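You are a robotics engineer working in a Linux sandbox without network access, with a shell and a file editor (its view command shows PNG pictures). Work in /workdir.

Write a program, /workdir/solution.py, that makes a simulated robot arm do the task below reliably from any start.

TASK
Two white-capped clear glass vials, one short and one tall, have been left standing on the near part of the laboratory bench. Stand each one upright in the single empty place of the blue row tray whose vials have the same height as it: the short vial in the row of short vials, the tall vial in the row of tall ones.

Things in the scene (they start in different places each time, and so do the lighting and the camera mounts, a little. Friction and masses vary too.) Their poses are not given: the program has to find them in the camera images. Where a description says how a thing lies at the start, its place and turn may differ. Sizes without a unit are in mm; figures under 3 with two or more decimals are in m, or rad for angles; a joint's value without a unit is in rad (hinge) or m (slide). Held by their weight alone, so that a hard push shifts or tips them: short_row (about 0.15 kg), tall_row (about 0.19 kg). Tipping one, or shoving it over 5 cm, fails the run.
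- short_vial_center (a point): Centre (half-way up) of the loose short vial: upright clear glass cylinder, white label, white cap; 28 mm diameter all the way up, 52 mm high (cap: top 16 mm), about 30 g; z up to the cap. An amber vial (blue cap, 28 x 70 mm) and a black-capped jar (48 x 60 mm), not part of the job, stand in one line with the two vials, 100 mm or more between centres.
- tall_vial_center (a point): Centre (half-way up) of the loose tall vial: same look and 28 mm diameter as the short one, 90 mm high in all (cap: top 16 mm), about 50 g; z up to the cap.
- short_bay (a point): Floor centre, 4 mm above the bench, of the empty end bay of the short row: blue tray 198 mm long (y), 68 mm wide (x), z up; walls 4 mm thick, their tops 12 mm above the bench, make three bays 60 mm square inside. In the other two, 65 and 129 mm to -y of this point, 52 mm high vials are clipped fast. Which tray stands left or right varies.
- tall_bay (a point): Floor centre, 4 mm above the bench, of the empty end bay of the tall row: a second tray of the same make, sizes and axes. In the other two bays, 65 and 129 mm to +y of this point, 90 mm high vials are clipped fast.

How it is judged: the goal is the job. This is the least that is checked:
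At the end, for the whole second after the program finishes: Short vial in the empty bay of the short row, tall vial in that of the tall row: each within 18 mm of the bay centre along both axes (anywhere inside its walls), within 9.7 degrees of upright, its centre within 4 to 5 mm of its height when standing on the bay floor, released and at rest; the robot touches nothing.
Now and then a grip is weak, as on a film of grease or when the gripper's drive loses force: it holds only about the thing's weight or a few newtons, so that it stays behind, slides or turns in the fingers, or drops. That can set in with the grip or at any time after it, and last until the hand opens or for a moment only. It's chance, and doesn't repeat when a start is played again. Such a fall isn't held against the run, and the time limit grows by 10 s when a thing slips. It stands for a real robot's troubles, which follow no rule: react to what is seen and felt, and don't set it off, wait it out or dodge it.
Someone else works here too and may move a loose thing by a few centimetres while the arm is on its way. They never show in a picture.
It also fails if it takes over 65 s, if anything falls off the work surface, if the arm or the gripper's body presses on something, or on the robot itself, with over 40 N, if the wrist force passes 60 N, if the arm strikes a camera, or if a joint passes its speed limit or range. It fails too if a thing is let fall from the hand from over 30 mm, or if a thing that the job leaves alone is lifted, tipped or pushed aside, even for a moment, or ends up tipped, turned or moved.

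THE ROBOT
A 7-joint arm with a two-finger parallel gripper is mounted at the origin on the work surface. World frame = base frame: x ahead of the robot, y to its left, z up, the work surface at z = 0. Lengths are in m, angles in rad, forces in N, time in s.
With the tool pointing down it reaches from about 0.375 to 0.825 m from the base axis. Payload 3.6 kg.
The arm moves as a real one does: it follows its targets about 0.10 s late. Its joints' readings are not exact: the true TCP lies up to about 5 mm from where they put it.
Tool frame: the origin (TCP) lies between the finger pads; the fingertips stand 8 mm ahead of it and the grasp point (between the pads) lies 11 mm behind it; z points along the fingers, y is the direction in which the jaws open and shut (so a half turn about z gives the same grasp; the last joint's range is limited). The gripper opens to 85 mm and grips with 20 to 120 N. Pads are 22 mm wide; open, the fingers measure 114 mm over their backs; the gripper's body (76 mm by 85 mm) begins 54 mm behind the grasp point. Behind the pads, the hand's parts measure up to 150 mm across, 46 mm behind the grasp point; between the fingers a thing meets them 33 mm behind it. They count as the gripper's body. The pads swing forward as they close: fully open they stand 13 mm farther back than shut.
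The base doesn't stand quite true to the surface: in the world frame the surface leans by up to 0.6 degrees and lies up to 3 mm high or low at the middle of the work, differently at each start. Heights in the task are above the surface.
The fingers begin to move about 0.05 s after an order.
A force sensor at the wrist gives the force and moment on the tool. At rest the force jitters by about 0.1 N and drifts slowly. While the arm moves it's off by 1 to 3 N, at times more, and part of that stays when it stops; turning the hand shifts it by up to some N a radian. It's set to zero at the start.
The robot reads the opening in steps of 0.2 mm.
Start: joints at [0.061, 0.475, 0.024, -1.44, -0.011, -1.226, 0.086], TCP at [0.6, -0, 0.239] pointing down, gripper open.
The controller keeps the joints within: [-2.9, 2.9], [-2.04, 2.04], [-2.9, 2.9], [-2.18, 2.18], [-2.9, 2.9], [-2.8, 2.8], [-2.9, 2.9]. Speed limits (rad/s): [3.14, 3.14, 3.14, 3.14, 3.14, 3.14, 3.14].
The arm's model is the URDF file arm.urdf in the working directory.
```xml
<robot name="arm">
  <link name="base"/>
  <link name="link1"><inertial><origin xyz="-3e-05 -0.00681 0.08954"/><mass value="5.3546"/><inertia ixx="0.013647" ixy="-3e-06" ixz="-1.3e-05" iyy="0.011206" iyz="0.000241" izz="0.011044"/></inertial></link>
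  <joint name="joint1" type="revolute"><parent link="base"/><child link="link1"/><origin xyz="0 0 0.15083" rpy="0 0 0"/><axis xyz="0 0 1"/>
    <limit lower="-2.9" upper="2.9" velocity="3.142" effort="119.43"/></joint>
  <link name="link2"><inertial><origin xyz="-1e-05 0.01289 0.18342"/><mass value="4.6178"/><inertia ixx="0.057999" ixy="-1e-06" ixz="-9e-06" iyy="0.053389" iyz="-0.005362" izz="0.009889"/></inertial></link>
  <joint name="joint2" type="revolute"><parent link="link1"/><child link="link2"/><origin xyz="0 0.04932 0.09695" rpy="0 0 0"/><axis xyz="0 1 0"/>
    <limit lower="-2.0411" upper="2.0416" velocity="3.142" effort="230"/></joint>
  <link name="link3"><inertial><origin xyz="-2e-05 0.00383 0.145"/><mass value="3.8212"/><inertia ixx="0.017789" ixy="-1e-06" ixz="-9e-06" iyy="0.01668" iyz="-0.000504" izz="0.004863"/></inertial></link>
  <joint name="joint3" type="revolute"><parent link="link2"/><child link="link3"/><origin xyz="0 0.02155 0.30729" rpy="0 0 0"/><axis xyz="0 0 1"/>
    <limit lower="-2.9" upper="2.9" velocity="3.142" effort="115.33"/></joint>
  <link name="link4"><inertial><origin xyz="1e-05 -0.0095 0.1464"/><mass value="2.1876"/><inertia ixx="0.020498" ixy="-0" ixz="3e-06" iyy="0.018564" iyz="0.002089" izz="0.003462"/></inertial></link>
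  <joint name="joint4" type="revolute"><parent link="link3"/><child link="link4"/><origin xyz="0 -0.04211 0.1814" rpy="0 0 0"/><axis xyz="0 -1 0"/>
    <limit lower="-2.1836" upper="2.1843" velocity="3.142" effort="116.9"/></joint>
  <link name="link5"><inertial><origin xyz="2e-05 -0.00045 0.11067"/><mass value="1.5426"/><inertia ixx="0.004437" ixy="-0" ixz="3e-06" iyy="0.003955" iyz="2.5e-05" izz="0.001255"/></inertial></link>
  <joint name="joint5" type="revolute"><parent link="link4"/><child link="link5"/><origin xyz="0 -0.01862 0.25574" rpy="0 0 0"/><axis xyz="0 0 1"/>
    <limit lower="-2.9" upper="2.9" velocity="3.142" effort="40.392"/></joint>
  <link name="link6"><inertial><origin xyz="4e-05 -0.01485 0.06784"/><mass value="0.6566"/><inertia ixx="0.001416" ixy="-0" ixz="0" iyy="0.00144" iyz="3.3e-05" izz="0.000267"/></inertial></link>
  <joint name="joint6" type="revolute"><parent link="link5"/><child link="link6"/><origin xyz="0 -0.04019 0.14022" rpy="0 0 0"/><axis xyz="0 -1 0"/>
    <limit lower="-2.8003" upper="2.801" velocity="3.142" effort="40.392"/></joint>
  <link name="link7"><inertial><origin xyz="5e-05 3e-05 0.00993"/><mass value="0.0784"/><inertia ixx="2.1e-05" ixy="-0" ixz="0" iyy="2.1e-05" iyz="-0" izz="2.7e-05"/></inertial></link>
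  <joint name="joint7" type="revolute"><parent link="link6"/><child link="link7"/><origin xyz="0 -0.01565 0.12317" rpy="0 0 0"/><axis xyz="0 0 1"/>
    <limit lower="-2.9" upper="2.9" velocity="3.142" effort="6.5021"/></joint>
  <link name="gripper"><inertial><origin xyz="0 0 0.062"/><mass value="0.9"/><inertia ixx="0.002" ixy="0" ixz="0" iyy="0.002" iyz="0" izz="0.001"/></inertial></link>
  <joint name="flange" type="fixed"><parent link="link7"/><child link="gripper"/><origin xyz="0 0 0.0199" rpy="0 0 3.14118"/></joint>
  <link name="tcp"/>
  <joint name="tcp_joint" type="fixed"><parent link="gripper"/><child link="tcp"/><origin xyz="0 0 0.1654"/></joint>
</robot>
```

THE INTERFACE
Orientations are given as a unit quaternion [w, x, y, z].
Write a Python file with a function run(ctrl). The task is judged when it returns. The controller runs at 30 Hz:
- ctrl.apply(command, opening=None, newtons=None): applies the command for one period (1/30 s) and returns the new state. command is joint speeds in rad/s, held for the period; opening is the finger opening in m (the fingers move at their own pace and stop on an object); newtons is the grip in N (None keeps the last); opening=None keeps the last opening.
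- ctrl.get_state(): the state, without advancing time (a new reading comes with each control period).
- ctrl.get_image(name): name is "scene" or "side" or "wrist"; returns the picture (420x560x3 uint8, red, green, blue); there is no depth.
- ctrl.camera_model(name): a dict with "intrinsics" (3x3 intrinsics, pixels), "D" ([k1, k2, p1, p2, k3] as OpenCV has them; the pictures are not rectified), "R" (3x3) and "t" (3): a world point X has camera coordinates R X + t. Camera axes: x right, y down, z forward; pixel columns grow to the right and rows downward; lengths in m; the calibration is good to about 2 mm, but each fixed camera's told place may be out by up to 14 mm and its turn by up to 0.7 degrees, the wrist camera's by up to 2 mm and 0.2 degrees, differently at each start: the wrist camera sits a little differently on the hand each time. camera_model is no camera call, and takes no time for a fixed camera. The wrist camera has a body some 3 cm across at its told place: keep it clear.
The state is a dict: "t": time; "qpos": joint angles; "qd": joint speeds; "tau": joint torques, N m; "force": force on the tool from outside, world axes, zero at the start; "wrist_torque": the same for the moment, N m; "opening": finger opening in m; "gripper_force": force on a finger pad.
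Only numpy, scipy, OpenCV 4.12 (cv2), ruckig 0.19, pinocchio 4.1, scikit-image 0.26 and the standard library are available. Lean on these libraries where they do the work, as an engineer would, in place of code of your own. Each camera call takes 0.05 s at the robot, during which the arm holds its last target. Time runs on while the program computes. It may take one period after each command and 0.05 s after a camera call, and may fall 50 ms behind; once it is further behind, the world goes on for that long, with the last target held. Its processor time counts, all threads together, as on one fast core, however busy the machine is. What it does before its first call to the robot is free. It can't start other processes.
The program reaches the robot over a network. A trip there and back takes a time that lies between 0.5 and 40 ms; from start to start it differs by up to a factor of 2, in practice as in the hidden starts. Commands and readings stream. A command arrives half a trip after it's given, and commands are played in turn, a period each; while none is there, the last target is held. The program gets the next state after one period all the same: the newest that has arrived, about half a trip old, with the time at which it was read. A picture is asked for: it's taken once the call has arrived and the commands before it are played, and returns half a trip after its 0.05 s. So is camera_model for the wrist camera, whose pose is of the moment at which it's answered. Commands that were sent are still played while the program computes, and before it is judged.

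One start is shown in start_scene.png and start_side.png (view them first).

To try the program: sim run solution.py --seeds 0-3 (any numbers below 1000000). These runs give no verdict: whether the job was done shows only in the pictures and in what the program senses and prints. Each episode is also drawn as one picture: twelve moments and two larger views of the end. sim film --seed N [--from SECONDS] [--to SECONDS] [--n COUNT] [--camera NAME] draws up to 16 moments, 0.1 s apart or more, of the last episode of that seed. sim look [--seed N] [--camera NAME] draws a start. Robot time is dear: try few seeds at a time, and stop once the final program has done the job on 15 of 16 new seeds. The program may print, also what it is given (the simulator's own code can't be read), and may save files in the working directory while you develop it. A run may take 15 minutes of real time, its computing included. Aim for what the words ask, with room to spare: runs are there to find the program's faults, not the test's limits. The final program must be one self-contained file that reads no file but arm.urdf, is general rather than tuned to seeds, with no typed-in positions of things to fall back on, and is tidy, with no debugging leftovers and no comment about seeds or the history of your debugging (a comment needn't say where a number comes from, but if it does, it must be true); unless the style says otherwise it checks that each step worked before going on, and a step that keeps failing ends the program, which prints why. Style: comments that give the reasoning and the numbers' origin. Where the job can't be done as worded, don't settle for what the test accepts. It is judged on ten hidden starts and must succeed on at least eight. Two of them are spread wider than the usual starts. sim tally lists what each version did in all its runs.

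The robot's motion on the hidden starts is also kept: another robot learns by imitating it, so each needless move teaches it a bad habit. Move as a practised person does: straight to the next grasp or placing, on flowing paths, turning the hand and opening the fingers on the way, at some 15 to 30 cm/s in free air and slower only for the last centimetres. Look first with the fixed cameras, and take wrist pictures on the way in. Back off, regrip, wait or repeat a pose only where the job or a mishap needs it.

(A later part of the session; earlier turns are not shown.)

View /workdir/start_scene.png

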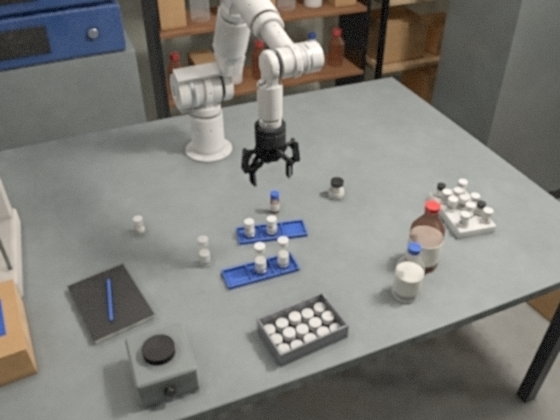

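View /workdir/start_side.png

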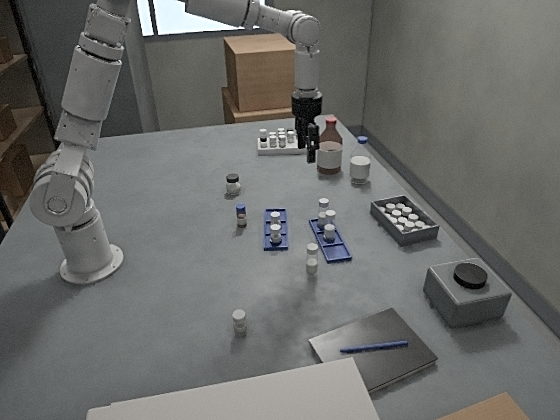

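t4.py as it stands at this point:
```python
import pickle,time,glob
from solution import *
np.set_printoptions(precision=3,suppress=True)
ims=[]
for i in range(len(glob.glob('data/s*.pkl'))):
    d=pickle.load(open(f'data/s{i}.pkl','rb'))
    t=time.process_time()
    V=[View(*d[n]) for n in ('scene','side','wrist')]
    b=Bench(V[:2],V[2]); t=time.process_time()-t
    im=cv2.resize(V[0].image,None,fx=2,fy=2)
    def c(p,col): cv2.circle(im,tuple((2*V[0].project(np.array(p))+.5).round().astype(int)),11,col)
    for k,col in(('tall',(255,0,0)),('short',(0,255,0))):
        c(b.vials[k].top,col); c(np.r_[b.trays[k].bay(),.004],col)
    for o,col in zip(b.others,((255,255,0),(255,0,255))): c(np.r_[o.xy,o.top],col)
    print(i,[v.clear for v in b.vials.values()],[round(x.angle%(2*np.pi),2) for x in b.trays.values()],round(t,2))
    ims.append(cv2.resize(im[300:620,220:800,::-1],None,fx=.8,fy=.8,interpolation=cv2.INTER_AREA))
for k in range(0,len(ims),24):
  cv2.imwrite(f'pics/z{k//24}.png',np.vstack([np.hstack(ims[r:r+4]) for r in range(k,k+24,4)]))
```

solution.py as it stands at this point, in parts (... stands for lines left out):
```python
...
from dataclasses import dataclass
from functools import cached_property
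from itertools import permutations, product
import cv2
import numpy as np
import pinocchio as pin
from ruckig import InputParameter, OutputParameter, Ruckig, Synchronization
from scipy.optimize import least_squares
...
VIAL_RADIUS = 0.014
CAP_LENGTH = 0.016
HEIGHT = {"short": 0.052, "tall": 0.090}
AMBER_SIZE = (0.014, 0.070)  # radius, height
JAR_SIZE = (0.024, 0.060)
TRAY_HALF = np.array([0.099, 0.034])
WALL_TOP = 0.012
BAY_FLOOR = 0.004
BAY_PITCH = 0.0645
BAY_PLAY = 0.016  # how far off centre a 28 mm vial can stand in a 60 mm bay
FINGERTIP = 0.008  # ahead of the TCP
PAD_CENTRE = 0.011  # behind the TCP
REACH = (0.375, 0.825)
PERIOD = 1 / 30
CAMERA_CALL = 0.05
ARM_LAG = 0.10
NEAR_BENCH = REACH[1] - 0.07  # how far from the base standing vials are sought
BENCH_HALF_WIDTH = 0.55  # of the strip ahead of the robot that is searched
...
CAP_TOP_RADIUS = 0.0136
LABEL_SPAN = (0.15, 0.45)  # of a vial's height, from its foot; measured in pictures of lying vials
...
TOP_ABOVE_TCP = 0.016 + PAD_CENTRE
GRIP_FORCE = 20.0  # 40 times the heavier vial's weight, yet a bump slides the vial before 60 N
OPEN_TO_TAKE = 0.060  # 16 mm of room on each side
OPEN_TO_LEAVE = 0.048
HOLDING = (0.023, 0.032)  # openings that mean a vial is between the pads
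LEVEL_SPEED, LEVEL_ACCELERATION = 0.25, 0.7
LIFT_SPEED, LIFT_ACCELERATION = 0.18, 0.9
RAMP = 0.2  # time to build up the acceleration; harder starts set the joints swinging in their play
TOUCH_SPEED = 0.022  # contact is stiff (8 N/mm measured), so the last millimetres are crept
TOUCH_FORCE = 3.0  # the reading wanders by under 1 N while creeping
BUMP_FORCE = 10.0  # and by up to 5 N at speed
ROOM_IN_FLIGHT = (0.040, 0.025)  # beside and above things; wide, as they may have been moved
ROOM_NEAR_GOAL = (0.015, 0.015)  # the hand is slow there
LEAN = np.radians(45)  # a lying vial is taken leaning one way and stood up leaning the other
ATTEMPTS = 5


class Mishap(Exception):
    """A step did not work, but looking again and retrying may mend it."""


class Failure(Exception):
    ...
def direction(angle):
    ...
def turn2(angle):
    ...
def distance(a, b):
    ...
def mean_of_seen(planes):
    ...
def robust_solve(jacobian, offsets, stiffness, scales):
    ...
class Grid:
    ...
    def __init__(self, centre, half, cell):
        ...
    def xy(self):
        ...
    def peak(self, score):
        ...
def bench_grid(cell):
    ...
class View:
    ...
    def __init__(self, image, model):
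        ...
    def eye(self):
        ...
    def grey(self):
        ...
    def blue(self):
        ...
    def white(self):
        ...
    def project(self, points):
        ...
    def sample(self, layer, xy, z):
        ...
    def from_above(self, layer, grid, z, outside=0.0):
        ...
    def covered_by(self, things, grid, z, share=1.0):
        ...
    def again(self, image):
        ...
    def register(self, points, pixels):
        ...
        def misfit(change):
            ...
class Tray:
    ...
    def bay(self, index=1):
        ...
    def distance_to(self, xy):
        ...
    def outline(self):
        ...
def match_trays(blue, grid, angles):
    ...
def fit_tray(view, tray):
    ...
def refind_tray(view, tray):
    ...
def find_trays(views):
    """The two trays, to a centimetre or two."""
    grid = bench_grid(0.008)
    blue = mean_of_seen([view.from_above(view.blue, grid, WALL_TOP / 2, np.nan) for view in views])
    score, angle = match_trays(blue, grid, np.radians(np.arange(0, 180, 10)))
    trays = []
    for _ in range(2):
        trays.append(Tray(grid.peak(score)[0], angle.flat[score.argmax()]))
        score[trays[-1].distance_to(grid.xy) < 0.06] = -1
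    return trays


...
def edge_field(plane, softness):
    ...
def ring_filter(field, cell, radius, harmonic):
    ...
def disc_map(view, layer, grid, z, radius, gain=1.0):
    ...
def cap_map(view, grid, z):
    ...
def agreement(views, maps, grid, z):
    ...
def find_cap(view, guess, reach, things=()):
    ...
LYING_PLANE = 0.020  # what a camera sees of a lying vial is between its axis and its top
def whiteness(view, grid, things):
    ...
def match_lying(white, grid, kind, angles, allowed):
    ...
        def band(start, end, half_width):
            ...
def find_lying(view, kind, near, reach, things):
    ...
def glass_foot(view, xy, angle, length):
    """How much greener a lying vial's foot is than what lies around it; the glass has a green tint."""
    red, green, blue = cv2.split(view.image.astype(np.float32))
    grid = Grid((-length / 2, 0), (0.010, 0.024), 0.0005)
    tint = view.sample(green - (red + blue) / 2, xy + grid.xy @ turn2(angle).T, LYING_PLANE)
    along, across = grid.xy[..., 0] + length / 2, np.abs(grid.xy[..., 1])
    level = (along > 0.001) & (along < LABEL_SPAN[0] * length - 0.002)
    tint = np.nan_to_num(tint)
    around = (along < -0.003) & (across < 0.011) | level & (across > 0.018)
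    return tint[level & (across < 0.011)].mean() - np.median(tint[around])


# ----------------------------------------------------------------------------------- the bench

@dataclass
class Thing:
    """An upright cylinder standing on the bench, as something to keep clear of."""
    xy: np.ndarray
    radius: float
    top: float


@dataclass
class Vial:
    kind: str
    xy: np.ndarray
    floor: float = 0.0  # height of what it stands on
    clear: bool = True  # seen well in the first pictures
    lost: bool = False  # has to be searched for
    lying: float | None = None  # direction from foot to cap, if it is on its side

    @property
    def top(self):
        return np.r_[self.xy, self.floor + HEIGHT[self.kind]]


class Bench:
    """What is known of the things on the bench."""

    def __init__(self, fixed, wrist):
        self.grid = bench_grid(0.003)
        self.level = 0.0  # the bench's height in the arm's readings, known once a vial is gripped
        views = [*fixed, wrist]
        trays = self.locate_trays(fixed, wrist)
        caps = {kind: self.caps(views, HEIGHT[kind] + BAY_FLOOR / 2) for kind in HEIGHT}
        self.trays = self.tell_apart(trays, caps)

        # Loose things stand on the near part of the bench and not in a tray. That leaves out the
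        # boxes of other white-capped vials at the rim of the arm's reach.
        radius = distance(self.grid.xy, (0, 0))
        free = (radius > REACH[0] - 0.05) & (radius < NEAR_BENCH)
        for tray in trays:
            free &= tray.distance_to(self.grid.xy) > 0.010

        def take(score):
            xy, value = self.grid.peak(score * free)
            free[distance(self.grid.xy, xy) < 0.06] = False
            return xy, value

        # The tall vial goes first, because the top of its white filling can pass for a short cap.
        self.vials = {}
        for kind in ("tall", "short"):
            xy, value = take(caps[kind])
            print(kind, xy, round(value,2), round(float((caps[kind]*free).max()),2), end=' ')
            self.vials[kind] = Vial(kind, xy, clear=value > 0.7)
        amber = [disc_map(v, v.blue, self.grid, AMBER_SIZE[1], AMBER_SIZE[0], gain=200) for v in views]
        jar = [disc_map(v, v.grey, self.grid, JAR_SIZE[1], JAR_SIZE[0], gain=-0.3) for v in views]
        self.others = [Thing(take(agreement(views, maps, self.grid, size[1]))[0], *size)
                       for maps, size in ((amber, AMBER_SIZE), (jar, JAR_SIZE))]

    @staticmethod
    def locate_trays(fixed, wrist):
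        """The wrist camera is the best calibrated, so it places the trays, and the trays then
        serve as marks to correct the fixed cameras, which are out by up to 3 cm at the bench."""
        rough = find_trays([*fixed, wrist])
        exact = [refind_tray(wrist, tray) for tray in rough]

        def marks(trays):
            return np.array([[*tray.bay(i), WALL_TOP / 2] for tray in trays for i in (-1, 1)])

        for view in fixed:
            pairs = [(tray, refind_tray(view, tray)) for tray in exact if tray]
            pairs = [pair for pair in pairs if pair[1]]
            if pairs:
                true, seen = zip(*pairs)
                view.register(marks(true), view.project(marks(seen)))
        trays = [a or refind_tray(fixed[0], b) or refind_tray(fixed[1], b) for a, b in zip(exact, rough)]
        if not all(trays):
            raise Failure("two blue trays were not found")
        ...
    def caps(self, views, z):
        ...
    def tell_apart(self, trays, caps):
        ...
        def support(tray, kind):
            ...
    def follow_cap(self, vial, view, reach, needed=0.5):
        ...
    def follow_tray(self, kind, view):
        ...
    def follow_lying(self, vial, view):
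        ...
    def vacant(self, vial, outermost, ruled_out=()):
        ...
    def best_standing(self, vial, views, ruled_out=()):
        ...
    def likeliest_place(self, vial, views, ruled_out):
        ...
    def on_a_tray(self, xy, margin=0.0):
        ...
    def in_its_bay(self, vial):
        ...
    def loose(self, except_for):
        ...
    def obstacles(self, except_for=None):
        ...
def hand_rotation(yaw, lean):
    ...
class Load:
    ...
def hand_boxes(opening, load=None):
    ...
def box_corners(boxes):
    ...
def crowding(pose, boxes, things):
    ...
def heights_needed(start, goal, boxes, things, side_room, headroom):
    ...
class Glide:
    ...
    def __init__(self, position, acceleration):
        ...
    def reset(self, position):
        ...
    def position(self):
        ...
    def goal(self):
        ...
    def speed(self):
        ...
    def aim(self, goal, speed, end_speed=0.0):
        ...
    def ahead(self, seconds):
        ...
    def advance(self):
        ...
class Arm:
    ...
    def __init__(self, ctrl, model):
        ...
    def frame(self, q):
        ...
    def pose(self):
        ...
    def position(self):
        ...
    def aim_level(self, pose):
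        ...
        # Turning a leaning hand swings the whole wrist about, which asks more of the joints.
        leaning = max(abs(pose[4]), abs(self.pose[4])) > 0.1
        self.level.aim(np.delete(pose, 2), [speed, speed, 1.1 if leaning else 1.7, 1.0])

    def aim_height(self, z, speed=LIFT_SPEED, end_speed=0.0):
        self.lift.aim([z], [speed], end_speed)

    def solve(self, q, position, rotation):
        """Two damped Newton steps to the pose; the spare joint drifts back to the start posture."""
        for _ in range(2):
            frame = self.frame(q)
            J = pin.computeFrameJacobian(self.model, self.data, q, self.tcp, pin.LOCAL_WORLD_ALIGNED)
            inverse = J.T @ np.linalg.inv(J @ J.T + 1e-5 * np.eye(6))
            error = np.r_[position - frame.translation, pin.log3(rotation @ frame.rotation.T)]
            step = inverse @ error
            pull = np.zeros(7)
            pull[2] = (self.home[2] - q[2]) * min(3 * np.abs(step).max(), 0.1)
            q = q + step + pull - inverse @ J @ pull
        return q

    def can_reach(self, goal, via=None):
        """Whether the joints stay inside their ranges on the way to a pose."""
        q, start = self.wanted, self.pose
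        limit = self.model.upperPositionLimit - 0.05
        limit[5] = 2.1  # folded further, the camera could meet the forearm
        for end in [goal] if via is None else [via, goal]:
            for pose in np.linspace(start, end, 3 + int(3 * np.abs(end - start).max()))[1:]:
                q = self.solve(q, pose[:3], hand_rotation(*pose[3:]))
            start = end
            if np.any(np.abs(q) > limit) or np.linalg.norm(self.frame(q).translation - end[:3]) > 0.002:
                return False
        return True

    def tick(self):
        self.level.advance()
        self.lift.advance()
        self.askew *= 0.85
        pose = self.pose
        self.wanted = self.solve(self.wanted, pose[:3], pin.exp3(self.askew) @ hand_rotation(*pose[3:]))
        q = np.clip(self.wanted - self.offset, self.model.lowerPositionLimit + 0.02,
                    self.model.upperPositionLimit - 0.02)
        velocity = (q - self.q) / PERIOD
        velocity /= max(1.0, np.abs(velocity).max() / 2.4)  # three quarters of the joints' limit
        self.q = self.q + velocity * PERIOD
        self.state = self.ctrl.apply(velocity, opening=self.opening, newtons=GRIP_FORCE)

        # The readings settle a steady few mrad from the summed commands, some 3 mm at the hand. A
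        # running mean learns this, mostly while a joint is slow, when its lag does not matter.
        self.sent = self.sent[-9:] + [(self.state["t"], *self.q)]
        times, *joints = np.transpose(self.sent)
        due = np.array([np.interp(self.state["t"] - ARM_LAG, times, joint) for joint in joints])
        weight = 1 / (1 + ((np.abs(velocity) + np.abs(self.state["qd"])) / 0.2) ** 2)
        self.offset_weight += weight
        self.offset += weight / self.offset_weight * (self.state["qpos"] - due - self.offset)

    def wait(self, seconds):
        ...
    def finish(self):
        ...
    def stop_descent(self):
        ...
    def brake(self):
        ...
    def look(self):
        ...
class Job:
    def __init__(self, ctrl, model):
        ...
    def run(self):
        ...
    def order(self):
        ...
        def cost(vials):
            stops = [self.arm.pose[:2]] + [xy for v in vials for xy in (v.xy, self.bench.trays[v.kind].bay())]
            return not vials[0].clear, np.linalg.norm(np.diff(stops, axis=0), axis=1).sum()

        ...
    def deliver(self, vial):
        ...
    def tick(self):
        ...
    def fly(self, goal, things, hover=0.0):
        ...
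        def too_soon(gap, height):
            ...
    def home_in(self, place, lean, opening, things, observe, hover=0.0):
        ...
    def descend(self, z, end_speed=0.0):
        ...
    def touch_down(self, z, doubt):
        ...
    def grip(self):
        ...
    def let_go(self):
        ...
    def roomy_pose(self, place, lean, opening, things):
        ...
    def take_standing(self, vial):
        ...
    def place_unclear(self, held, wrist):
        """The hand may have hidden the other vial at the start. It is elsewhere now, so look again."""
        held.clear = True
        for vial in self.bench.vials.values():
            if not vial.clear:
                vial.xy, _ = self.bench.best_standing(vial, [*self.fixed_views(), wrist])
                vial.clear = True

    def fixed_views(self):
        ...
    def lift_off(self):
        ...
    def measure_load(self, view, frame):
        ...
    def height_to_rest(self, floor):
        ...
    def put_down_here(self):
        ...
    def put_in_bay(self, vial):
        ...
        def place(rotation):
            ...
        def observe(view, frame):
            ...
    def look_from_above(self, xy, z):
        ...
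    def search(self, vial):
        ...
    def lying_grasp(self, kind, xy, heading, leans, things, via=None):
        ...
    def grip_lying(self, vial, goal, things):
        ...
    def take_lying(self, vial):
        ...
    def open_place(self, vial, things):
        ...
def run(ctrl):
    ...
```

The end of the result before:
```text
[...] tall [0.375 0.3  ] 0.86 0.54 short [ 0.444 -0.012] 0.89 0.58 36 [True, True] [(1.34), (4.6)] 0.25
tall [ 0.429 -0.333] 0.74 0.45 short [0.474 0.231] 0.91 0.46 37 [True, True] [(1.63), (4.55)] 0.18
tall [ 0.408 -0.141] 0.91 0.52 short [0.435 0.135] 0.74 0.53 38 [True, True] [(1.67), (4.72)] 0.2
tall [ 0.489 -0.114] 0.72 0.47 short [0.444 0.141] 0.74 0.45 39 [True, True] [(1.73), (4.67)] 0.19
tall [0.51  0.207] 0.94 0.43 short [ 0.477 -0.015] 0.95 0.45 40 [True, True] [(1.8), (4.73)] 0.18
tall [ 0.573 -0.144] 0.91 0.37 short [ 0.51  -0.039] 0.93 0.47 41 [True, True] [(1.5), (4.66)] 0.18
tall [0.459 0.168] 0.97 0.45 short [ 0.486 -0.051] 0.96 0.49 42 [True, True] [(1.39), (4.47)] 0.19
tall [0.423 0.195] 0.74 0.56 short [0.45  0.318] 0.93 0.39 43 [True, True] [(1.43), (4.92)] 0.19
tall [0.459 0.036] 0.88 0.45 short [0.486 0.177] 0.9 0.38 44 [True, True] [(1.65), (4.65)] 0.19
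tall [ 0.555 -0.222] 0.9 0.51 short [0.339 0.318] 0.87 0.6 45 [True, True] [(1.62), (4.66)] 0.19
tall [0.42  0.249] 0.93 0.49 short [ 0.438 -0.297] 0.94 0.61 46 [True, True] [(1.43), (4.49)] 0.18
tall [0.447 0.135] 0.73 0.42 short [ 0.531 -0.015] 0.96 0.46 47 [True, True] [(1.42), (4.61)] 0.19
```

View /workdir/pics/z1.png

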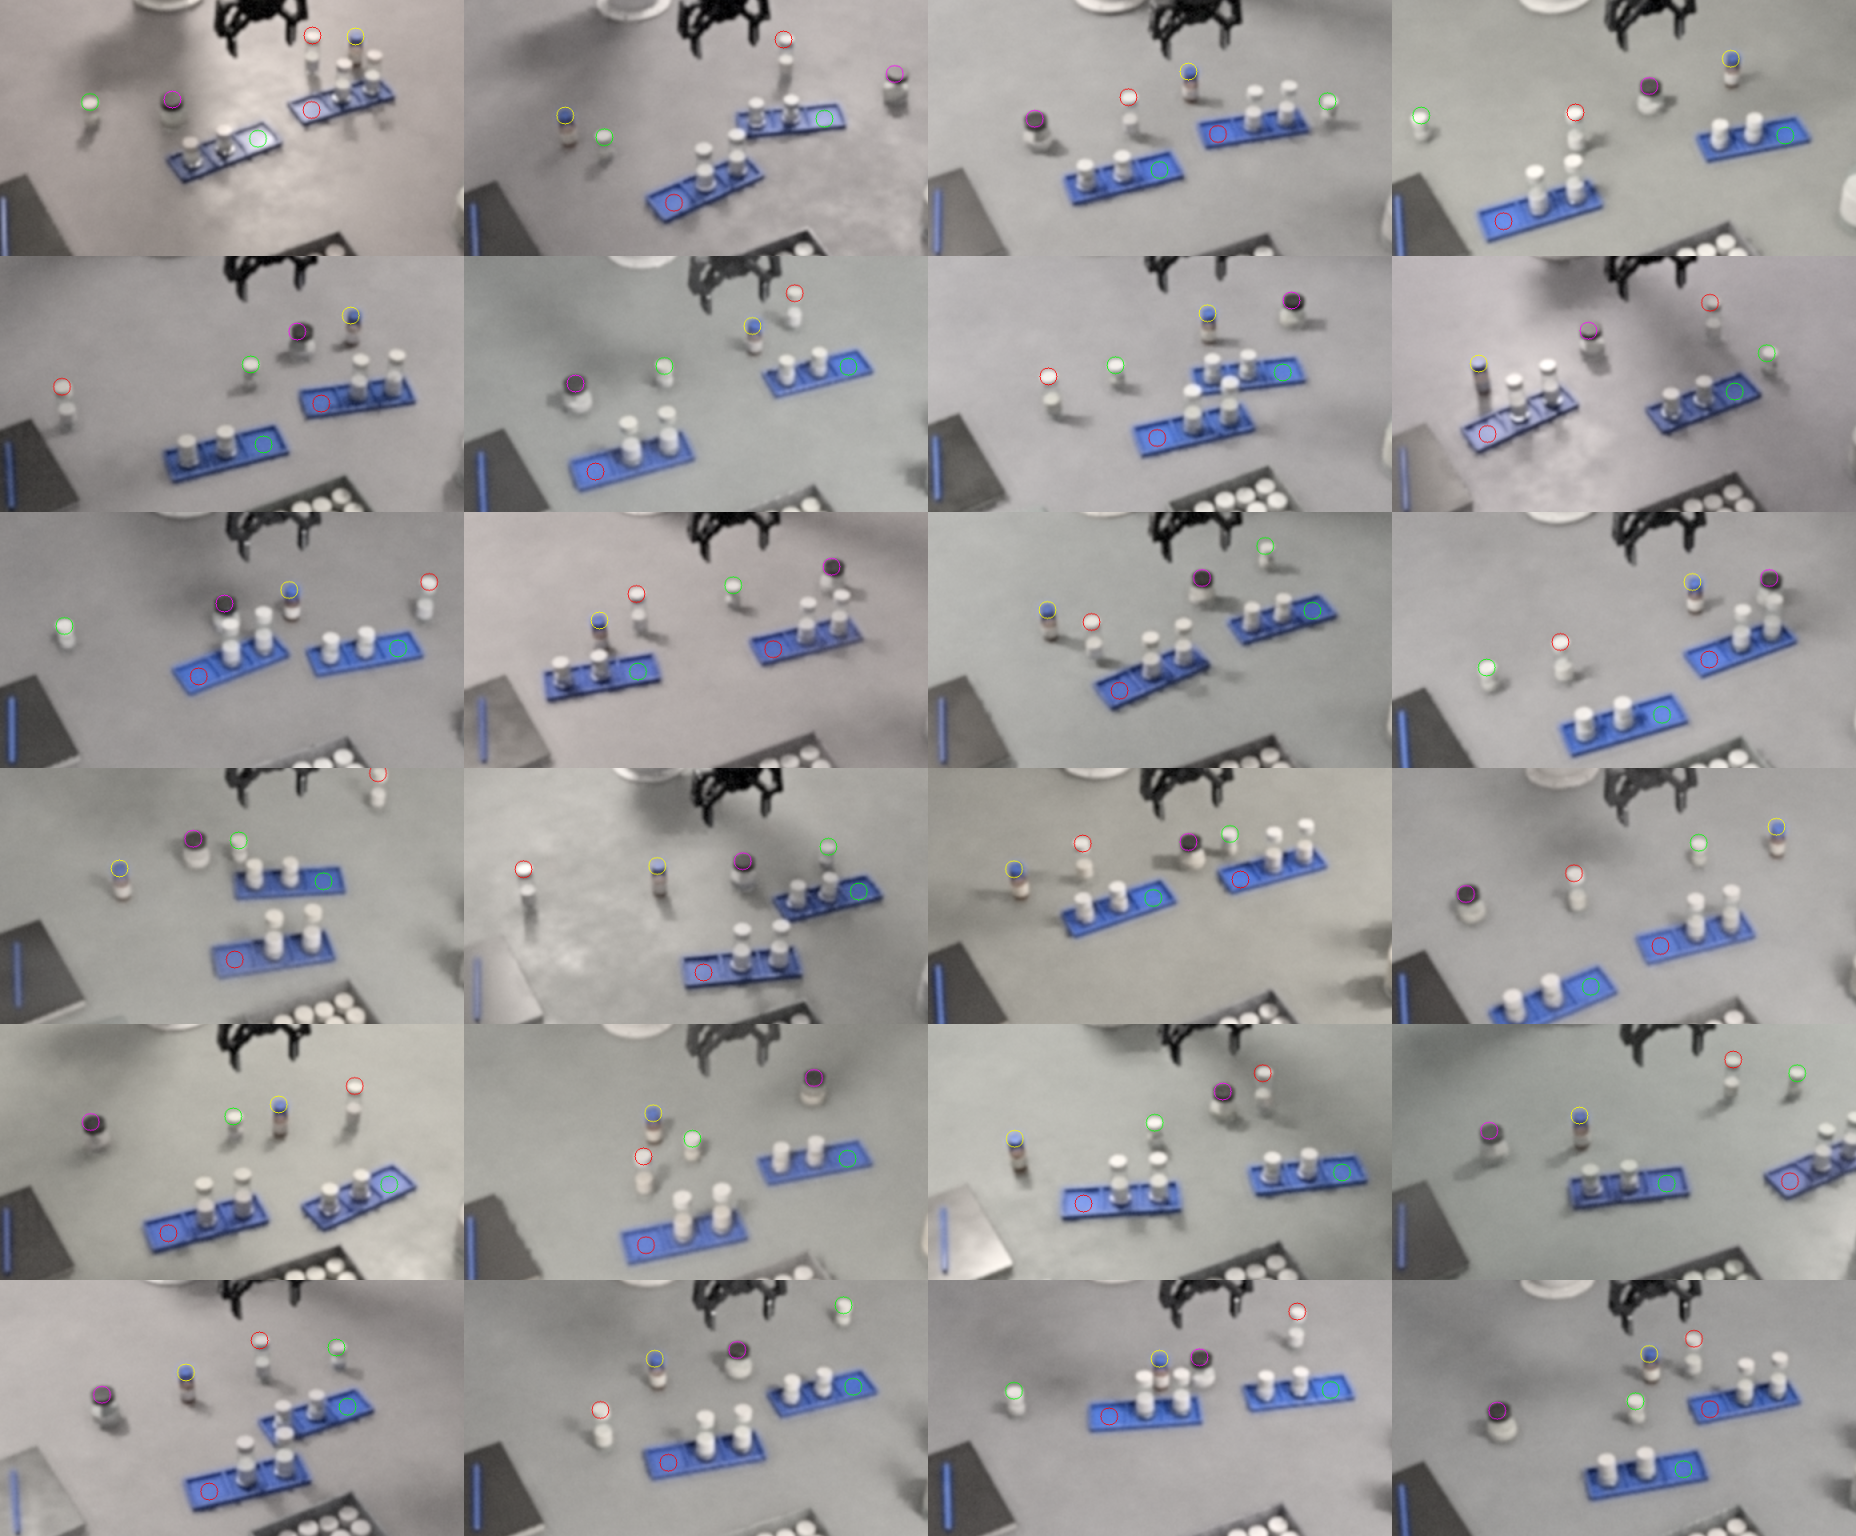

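```bash
cd /workdir; python - <<'E'
s=open('solution.py').read()
def rep(a,b):
    global s
    assert a in s,a
    s=s.replace(a,b)
def between(a,b,new):
    global s
    i=s.index(a);j=s.index(b,i);s=s[:i]+new+s[j:]
rep("            print(kind, xy, round(value,2), round(float((caps[kind]*free).max()),2), end=' ')\n","")
rep("""            xy, value = take(caps[kind])
            self.vials[kind] = Vial(kind, xy, clear=value > 0.7)""","""            self.vials[kind] = Vial(kind, *take(caps[kind]))""")
rep("    floor: float = 0.0  # height of what it stands on\n    clear: bool = True  # seen well in the first pictures\n","    score: float  # how well the cameras agreed on it\n    floor: float = 0.0  # height of what it stands on\n")
rep("not vials[0].clear","vials[0].score < CLEARLY_SEEN")
rep("""        held.clear = True
        for vial in self.bench.vials.values():
            if not vial.clear:
                vial.xy, _ = self.bench.best_standing(vial, [*self.fixed_views(), wrist])
                vial.clear = True
""","""        held.score = 1.0
        for vial in self.bench.vials.values():
            if vial.score < CLEARLY_SEEN:
                xy, score = self.bench.best_standing(vial, [*self.fixed_views(), wrist])
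                if score > vial.score:
                    vial.xy, vial.score = xy, score
""")
rep("ATTEMPTS = 5\n","CLEARLY_SEEN = 0.7  # chance agreement between the cameras stayed below this in trial pictures\nATTEMPTS = 5\n")
rep("    def solve(self, q, position, rotation):\n","""    @staticmethod
    def easing(position):
        \"\"\"A small outward tilt of the hand close to the base, where the elbow would reach its limit.

        From the URDF: the wrist is 0.308 m up the tool, which for an upright hand is 0.06 m more than
        the shoulder's height, and it can come within 0.44 m of the shoulder with the elbow 0.06 rad
        short of its limit.\"\"\"
        radius = np.hypot(*position[:2])
        short = np.sqrt(max(0.44 ** 2 - (position[2] + 0.06) ** 2, 0)) - radius
        tilt = 0.005 * np.logaddexp(0, short / 0.005) / 0.308 * 1.1
        return min(tilt, 0.25) * np.array([-position[1], position[0], 0]) / radius

    def solve(self, q, position, rotation):
""")
rep("""        for _ in range(2):
            frame = self.frame(q)""","""        rotation = pin.exp3(self.easing(position)) @ rotation
        for _ in range(2):
            frame = self.frame(q)""")
rep("upperPositionLimit - 0.05\n","upperPositionLimit - 0.035\n")
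rep("upperPositionLimit - 0.02)","upperPositionLimit - 0.025)");rep("lowerPositionLimit + 0.02,","lowerPositionLimit + 0.025,")
open('solution.py','w').write(s)
E
sed -i 's/v.clear/round(v.score,2)/' t4.py
cat > t5.py <<'E'
import pickle,glob
from solution import *
np.set_printoptions(precision=2,suppress=True)
model=pin.buildModelFromUrdf('arm.urdf')
class C:
    def __init__(s,d): s.d=d
    def get_state(s): return s.d['s']
    def get_image(s,n): return s.d[n][0]
    def camera_model(s,n): return s.d[n][1]
W=[]
for i in range(48):
    j=Job(C(pickle.load(open(f'data/s{i}.pkl','rb'))),model);b=j.bench;r=[]
    for v in j.order():
        th=b.obstacles(v)
        for xy,z,o in((v.xy,0,OPEN_TO_TAKE),(b.trays[v.kind].bay(),.004,OPEN_TO_LEAVE)):
            p=j.roomy_pose(lambda _:np.r_[xy,z+HEIGHT[v.kind]-TOP_ABOVE_TCP],0,o,th)
            r.append((crowding(p,hand_boxes(o),th),np.degrees(p[3])));j.arm.level.reset(np.delete(p,2))
        v.xy=xy;v.floor=.004
    W.append(r)
W=np.array(W);print(np.sort(W[...,0].ravel())[-12:],np.abs(W[...,1]).max(),np.percentile(np.abs(np.diff(W[...,1],prepend=0)).sum(1),[50,90,100]))
j=Job(C(pickle.load(open(f'data/s0.pkl','rb'))),model);a=j.arm
for z in(.012,.025,.063,.18):
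    o=[]
    for r in(.34,.36,.375,.39,.41,.42,.43,.45,.5,.75,.8,.825):
        g=np.r_[r*direction(.4),z,0,0];q=a.q
        for p in np.linspace(a.pose,g,20): q=a.solve(q,p[:3],hand_rotation(0,0))
        o.append(f"{r}:{int(a.can_reach(g))},{q[3]:.2f},{np.degrees(np.linalg.norm(a.easing(g))):.0f}")
    print(z,*o)
E
python t5.py
```

```text
[0.01 0.01 0.01 0.01 0.01 0.01 0.02 0.03 0.05 0.09 0.2  0.35] 119.92513053293283 [ 70.31  93.25 130.31]
0.012 0.34:0,-2.18,14 0.36:1,-2.13,14 0.375:1,-2.12,12 0.39:1,-2.12,9 0.41:1,-2.12,5 0.42:1,-2.12,3 0.43:1,-2.12,1 0.45:1,-2.08,0 0.5:1,-1.95,0 0.75:1,-1.14,0 0.8:0,-0.91,0 0.825:0,-0.77,0
0.025 0.34:0,-2.17,14 0.36:1,-2.12,14 0.375:1,-2.12,12 0.39:1,-2.12,9 0.41:1,-2.12,4 0.42:1,-2.12,2 0.43:1,-2.12,1 0.45:1,-2.08,0 0.5:1,-1.94,0 0.75:1,-1.13,0 0.8:0,-0.90,0 0.825:0,-0.76,0
0.063 0.34:0,-2.15,14 0.36:1,-2.12,13 0.375:1,-2.12,10 0.39:1,-2.12,7 0.41:1,-2.12,3 0.42:1,-2.12,1 0.43:1,-2.11,0 0.45:1,-2.06,0 0.5:1,-1.92,0 0.75:1,-1.11,0 0.8:0,-0.88,0 0.825:0,-0.73,0
0.18 0.34:1,-2.13,6 0.36:1,-2.13,2 0.375:1,-2.12,0 0.39:1,-2.09,0 0.41:1,-2.04,0 0.42:1,-2.01,0 0.43:1,-1.99,0 0.45:1,-1.94,0 0.5:1,-1.81,0 0.75:1,-0.99,0 0.8:0,-0.72,0 0.825:0,-0.54,0
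```

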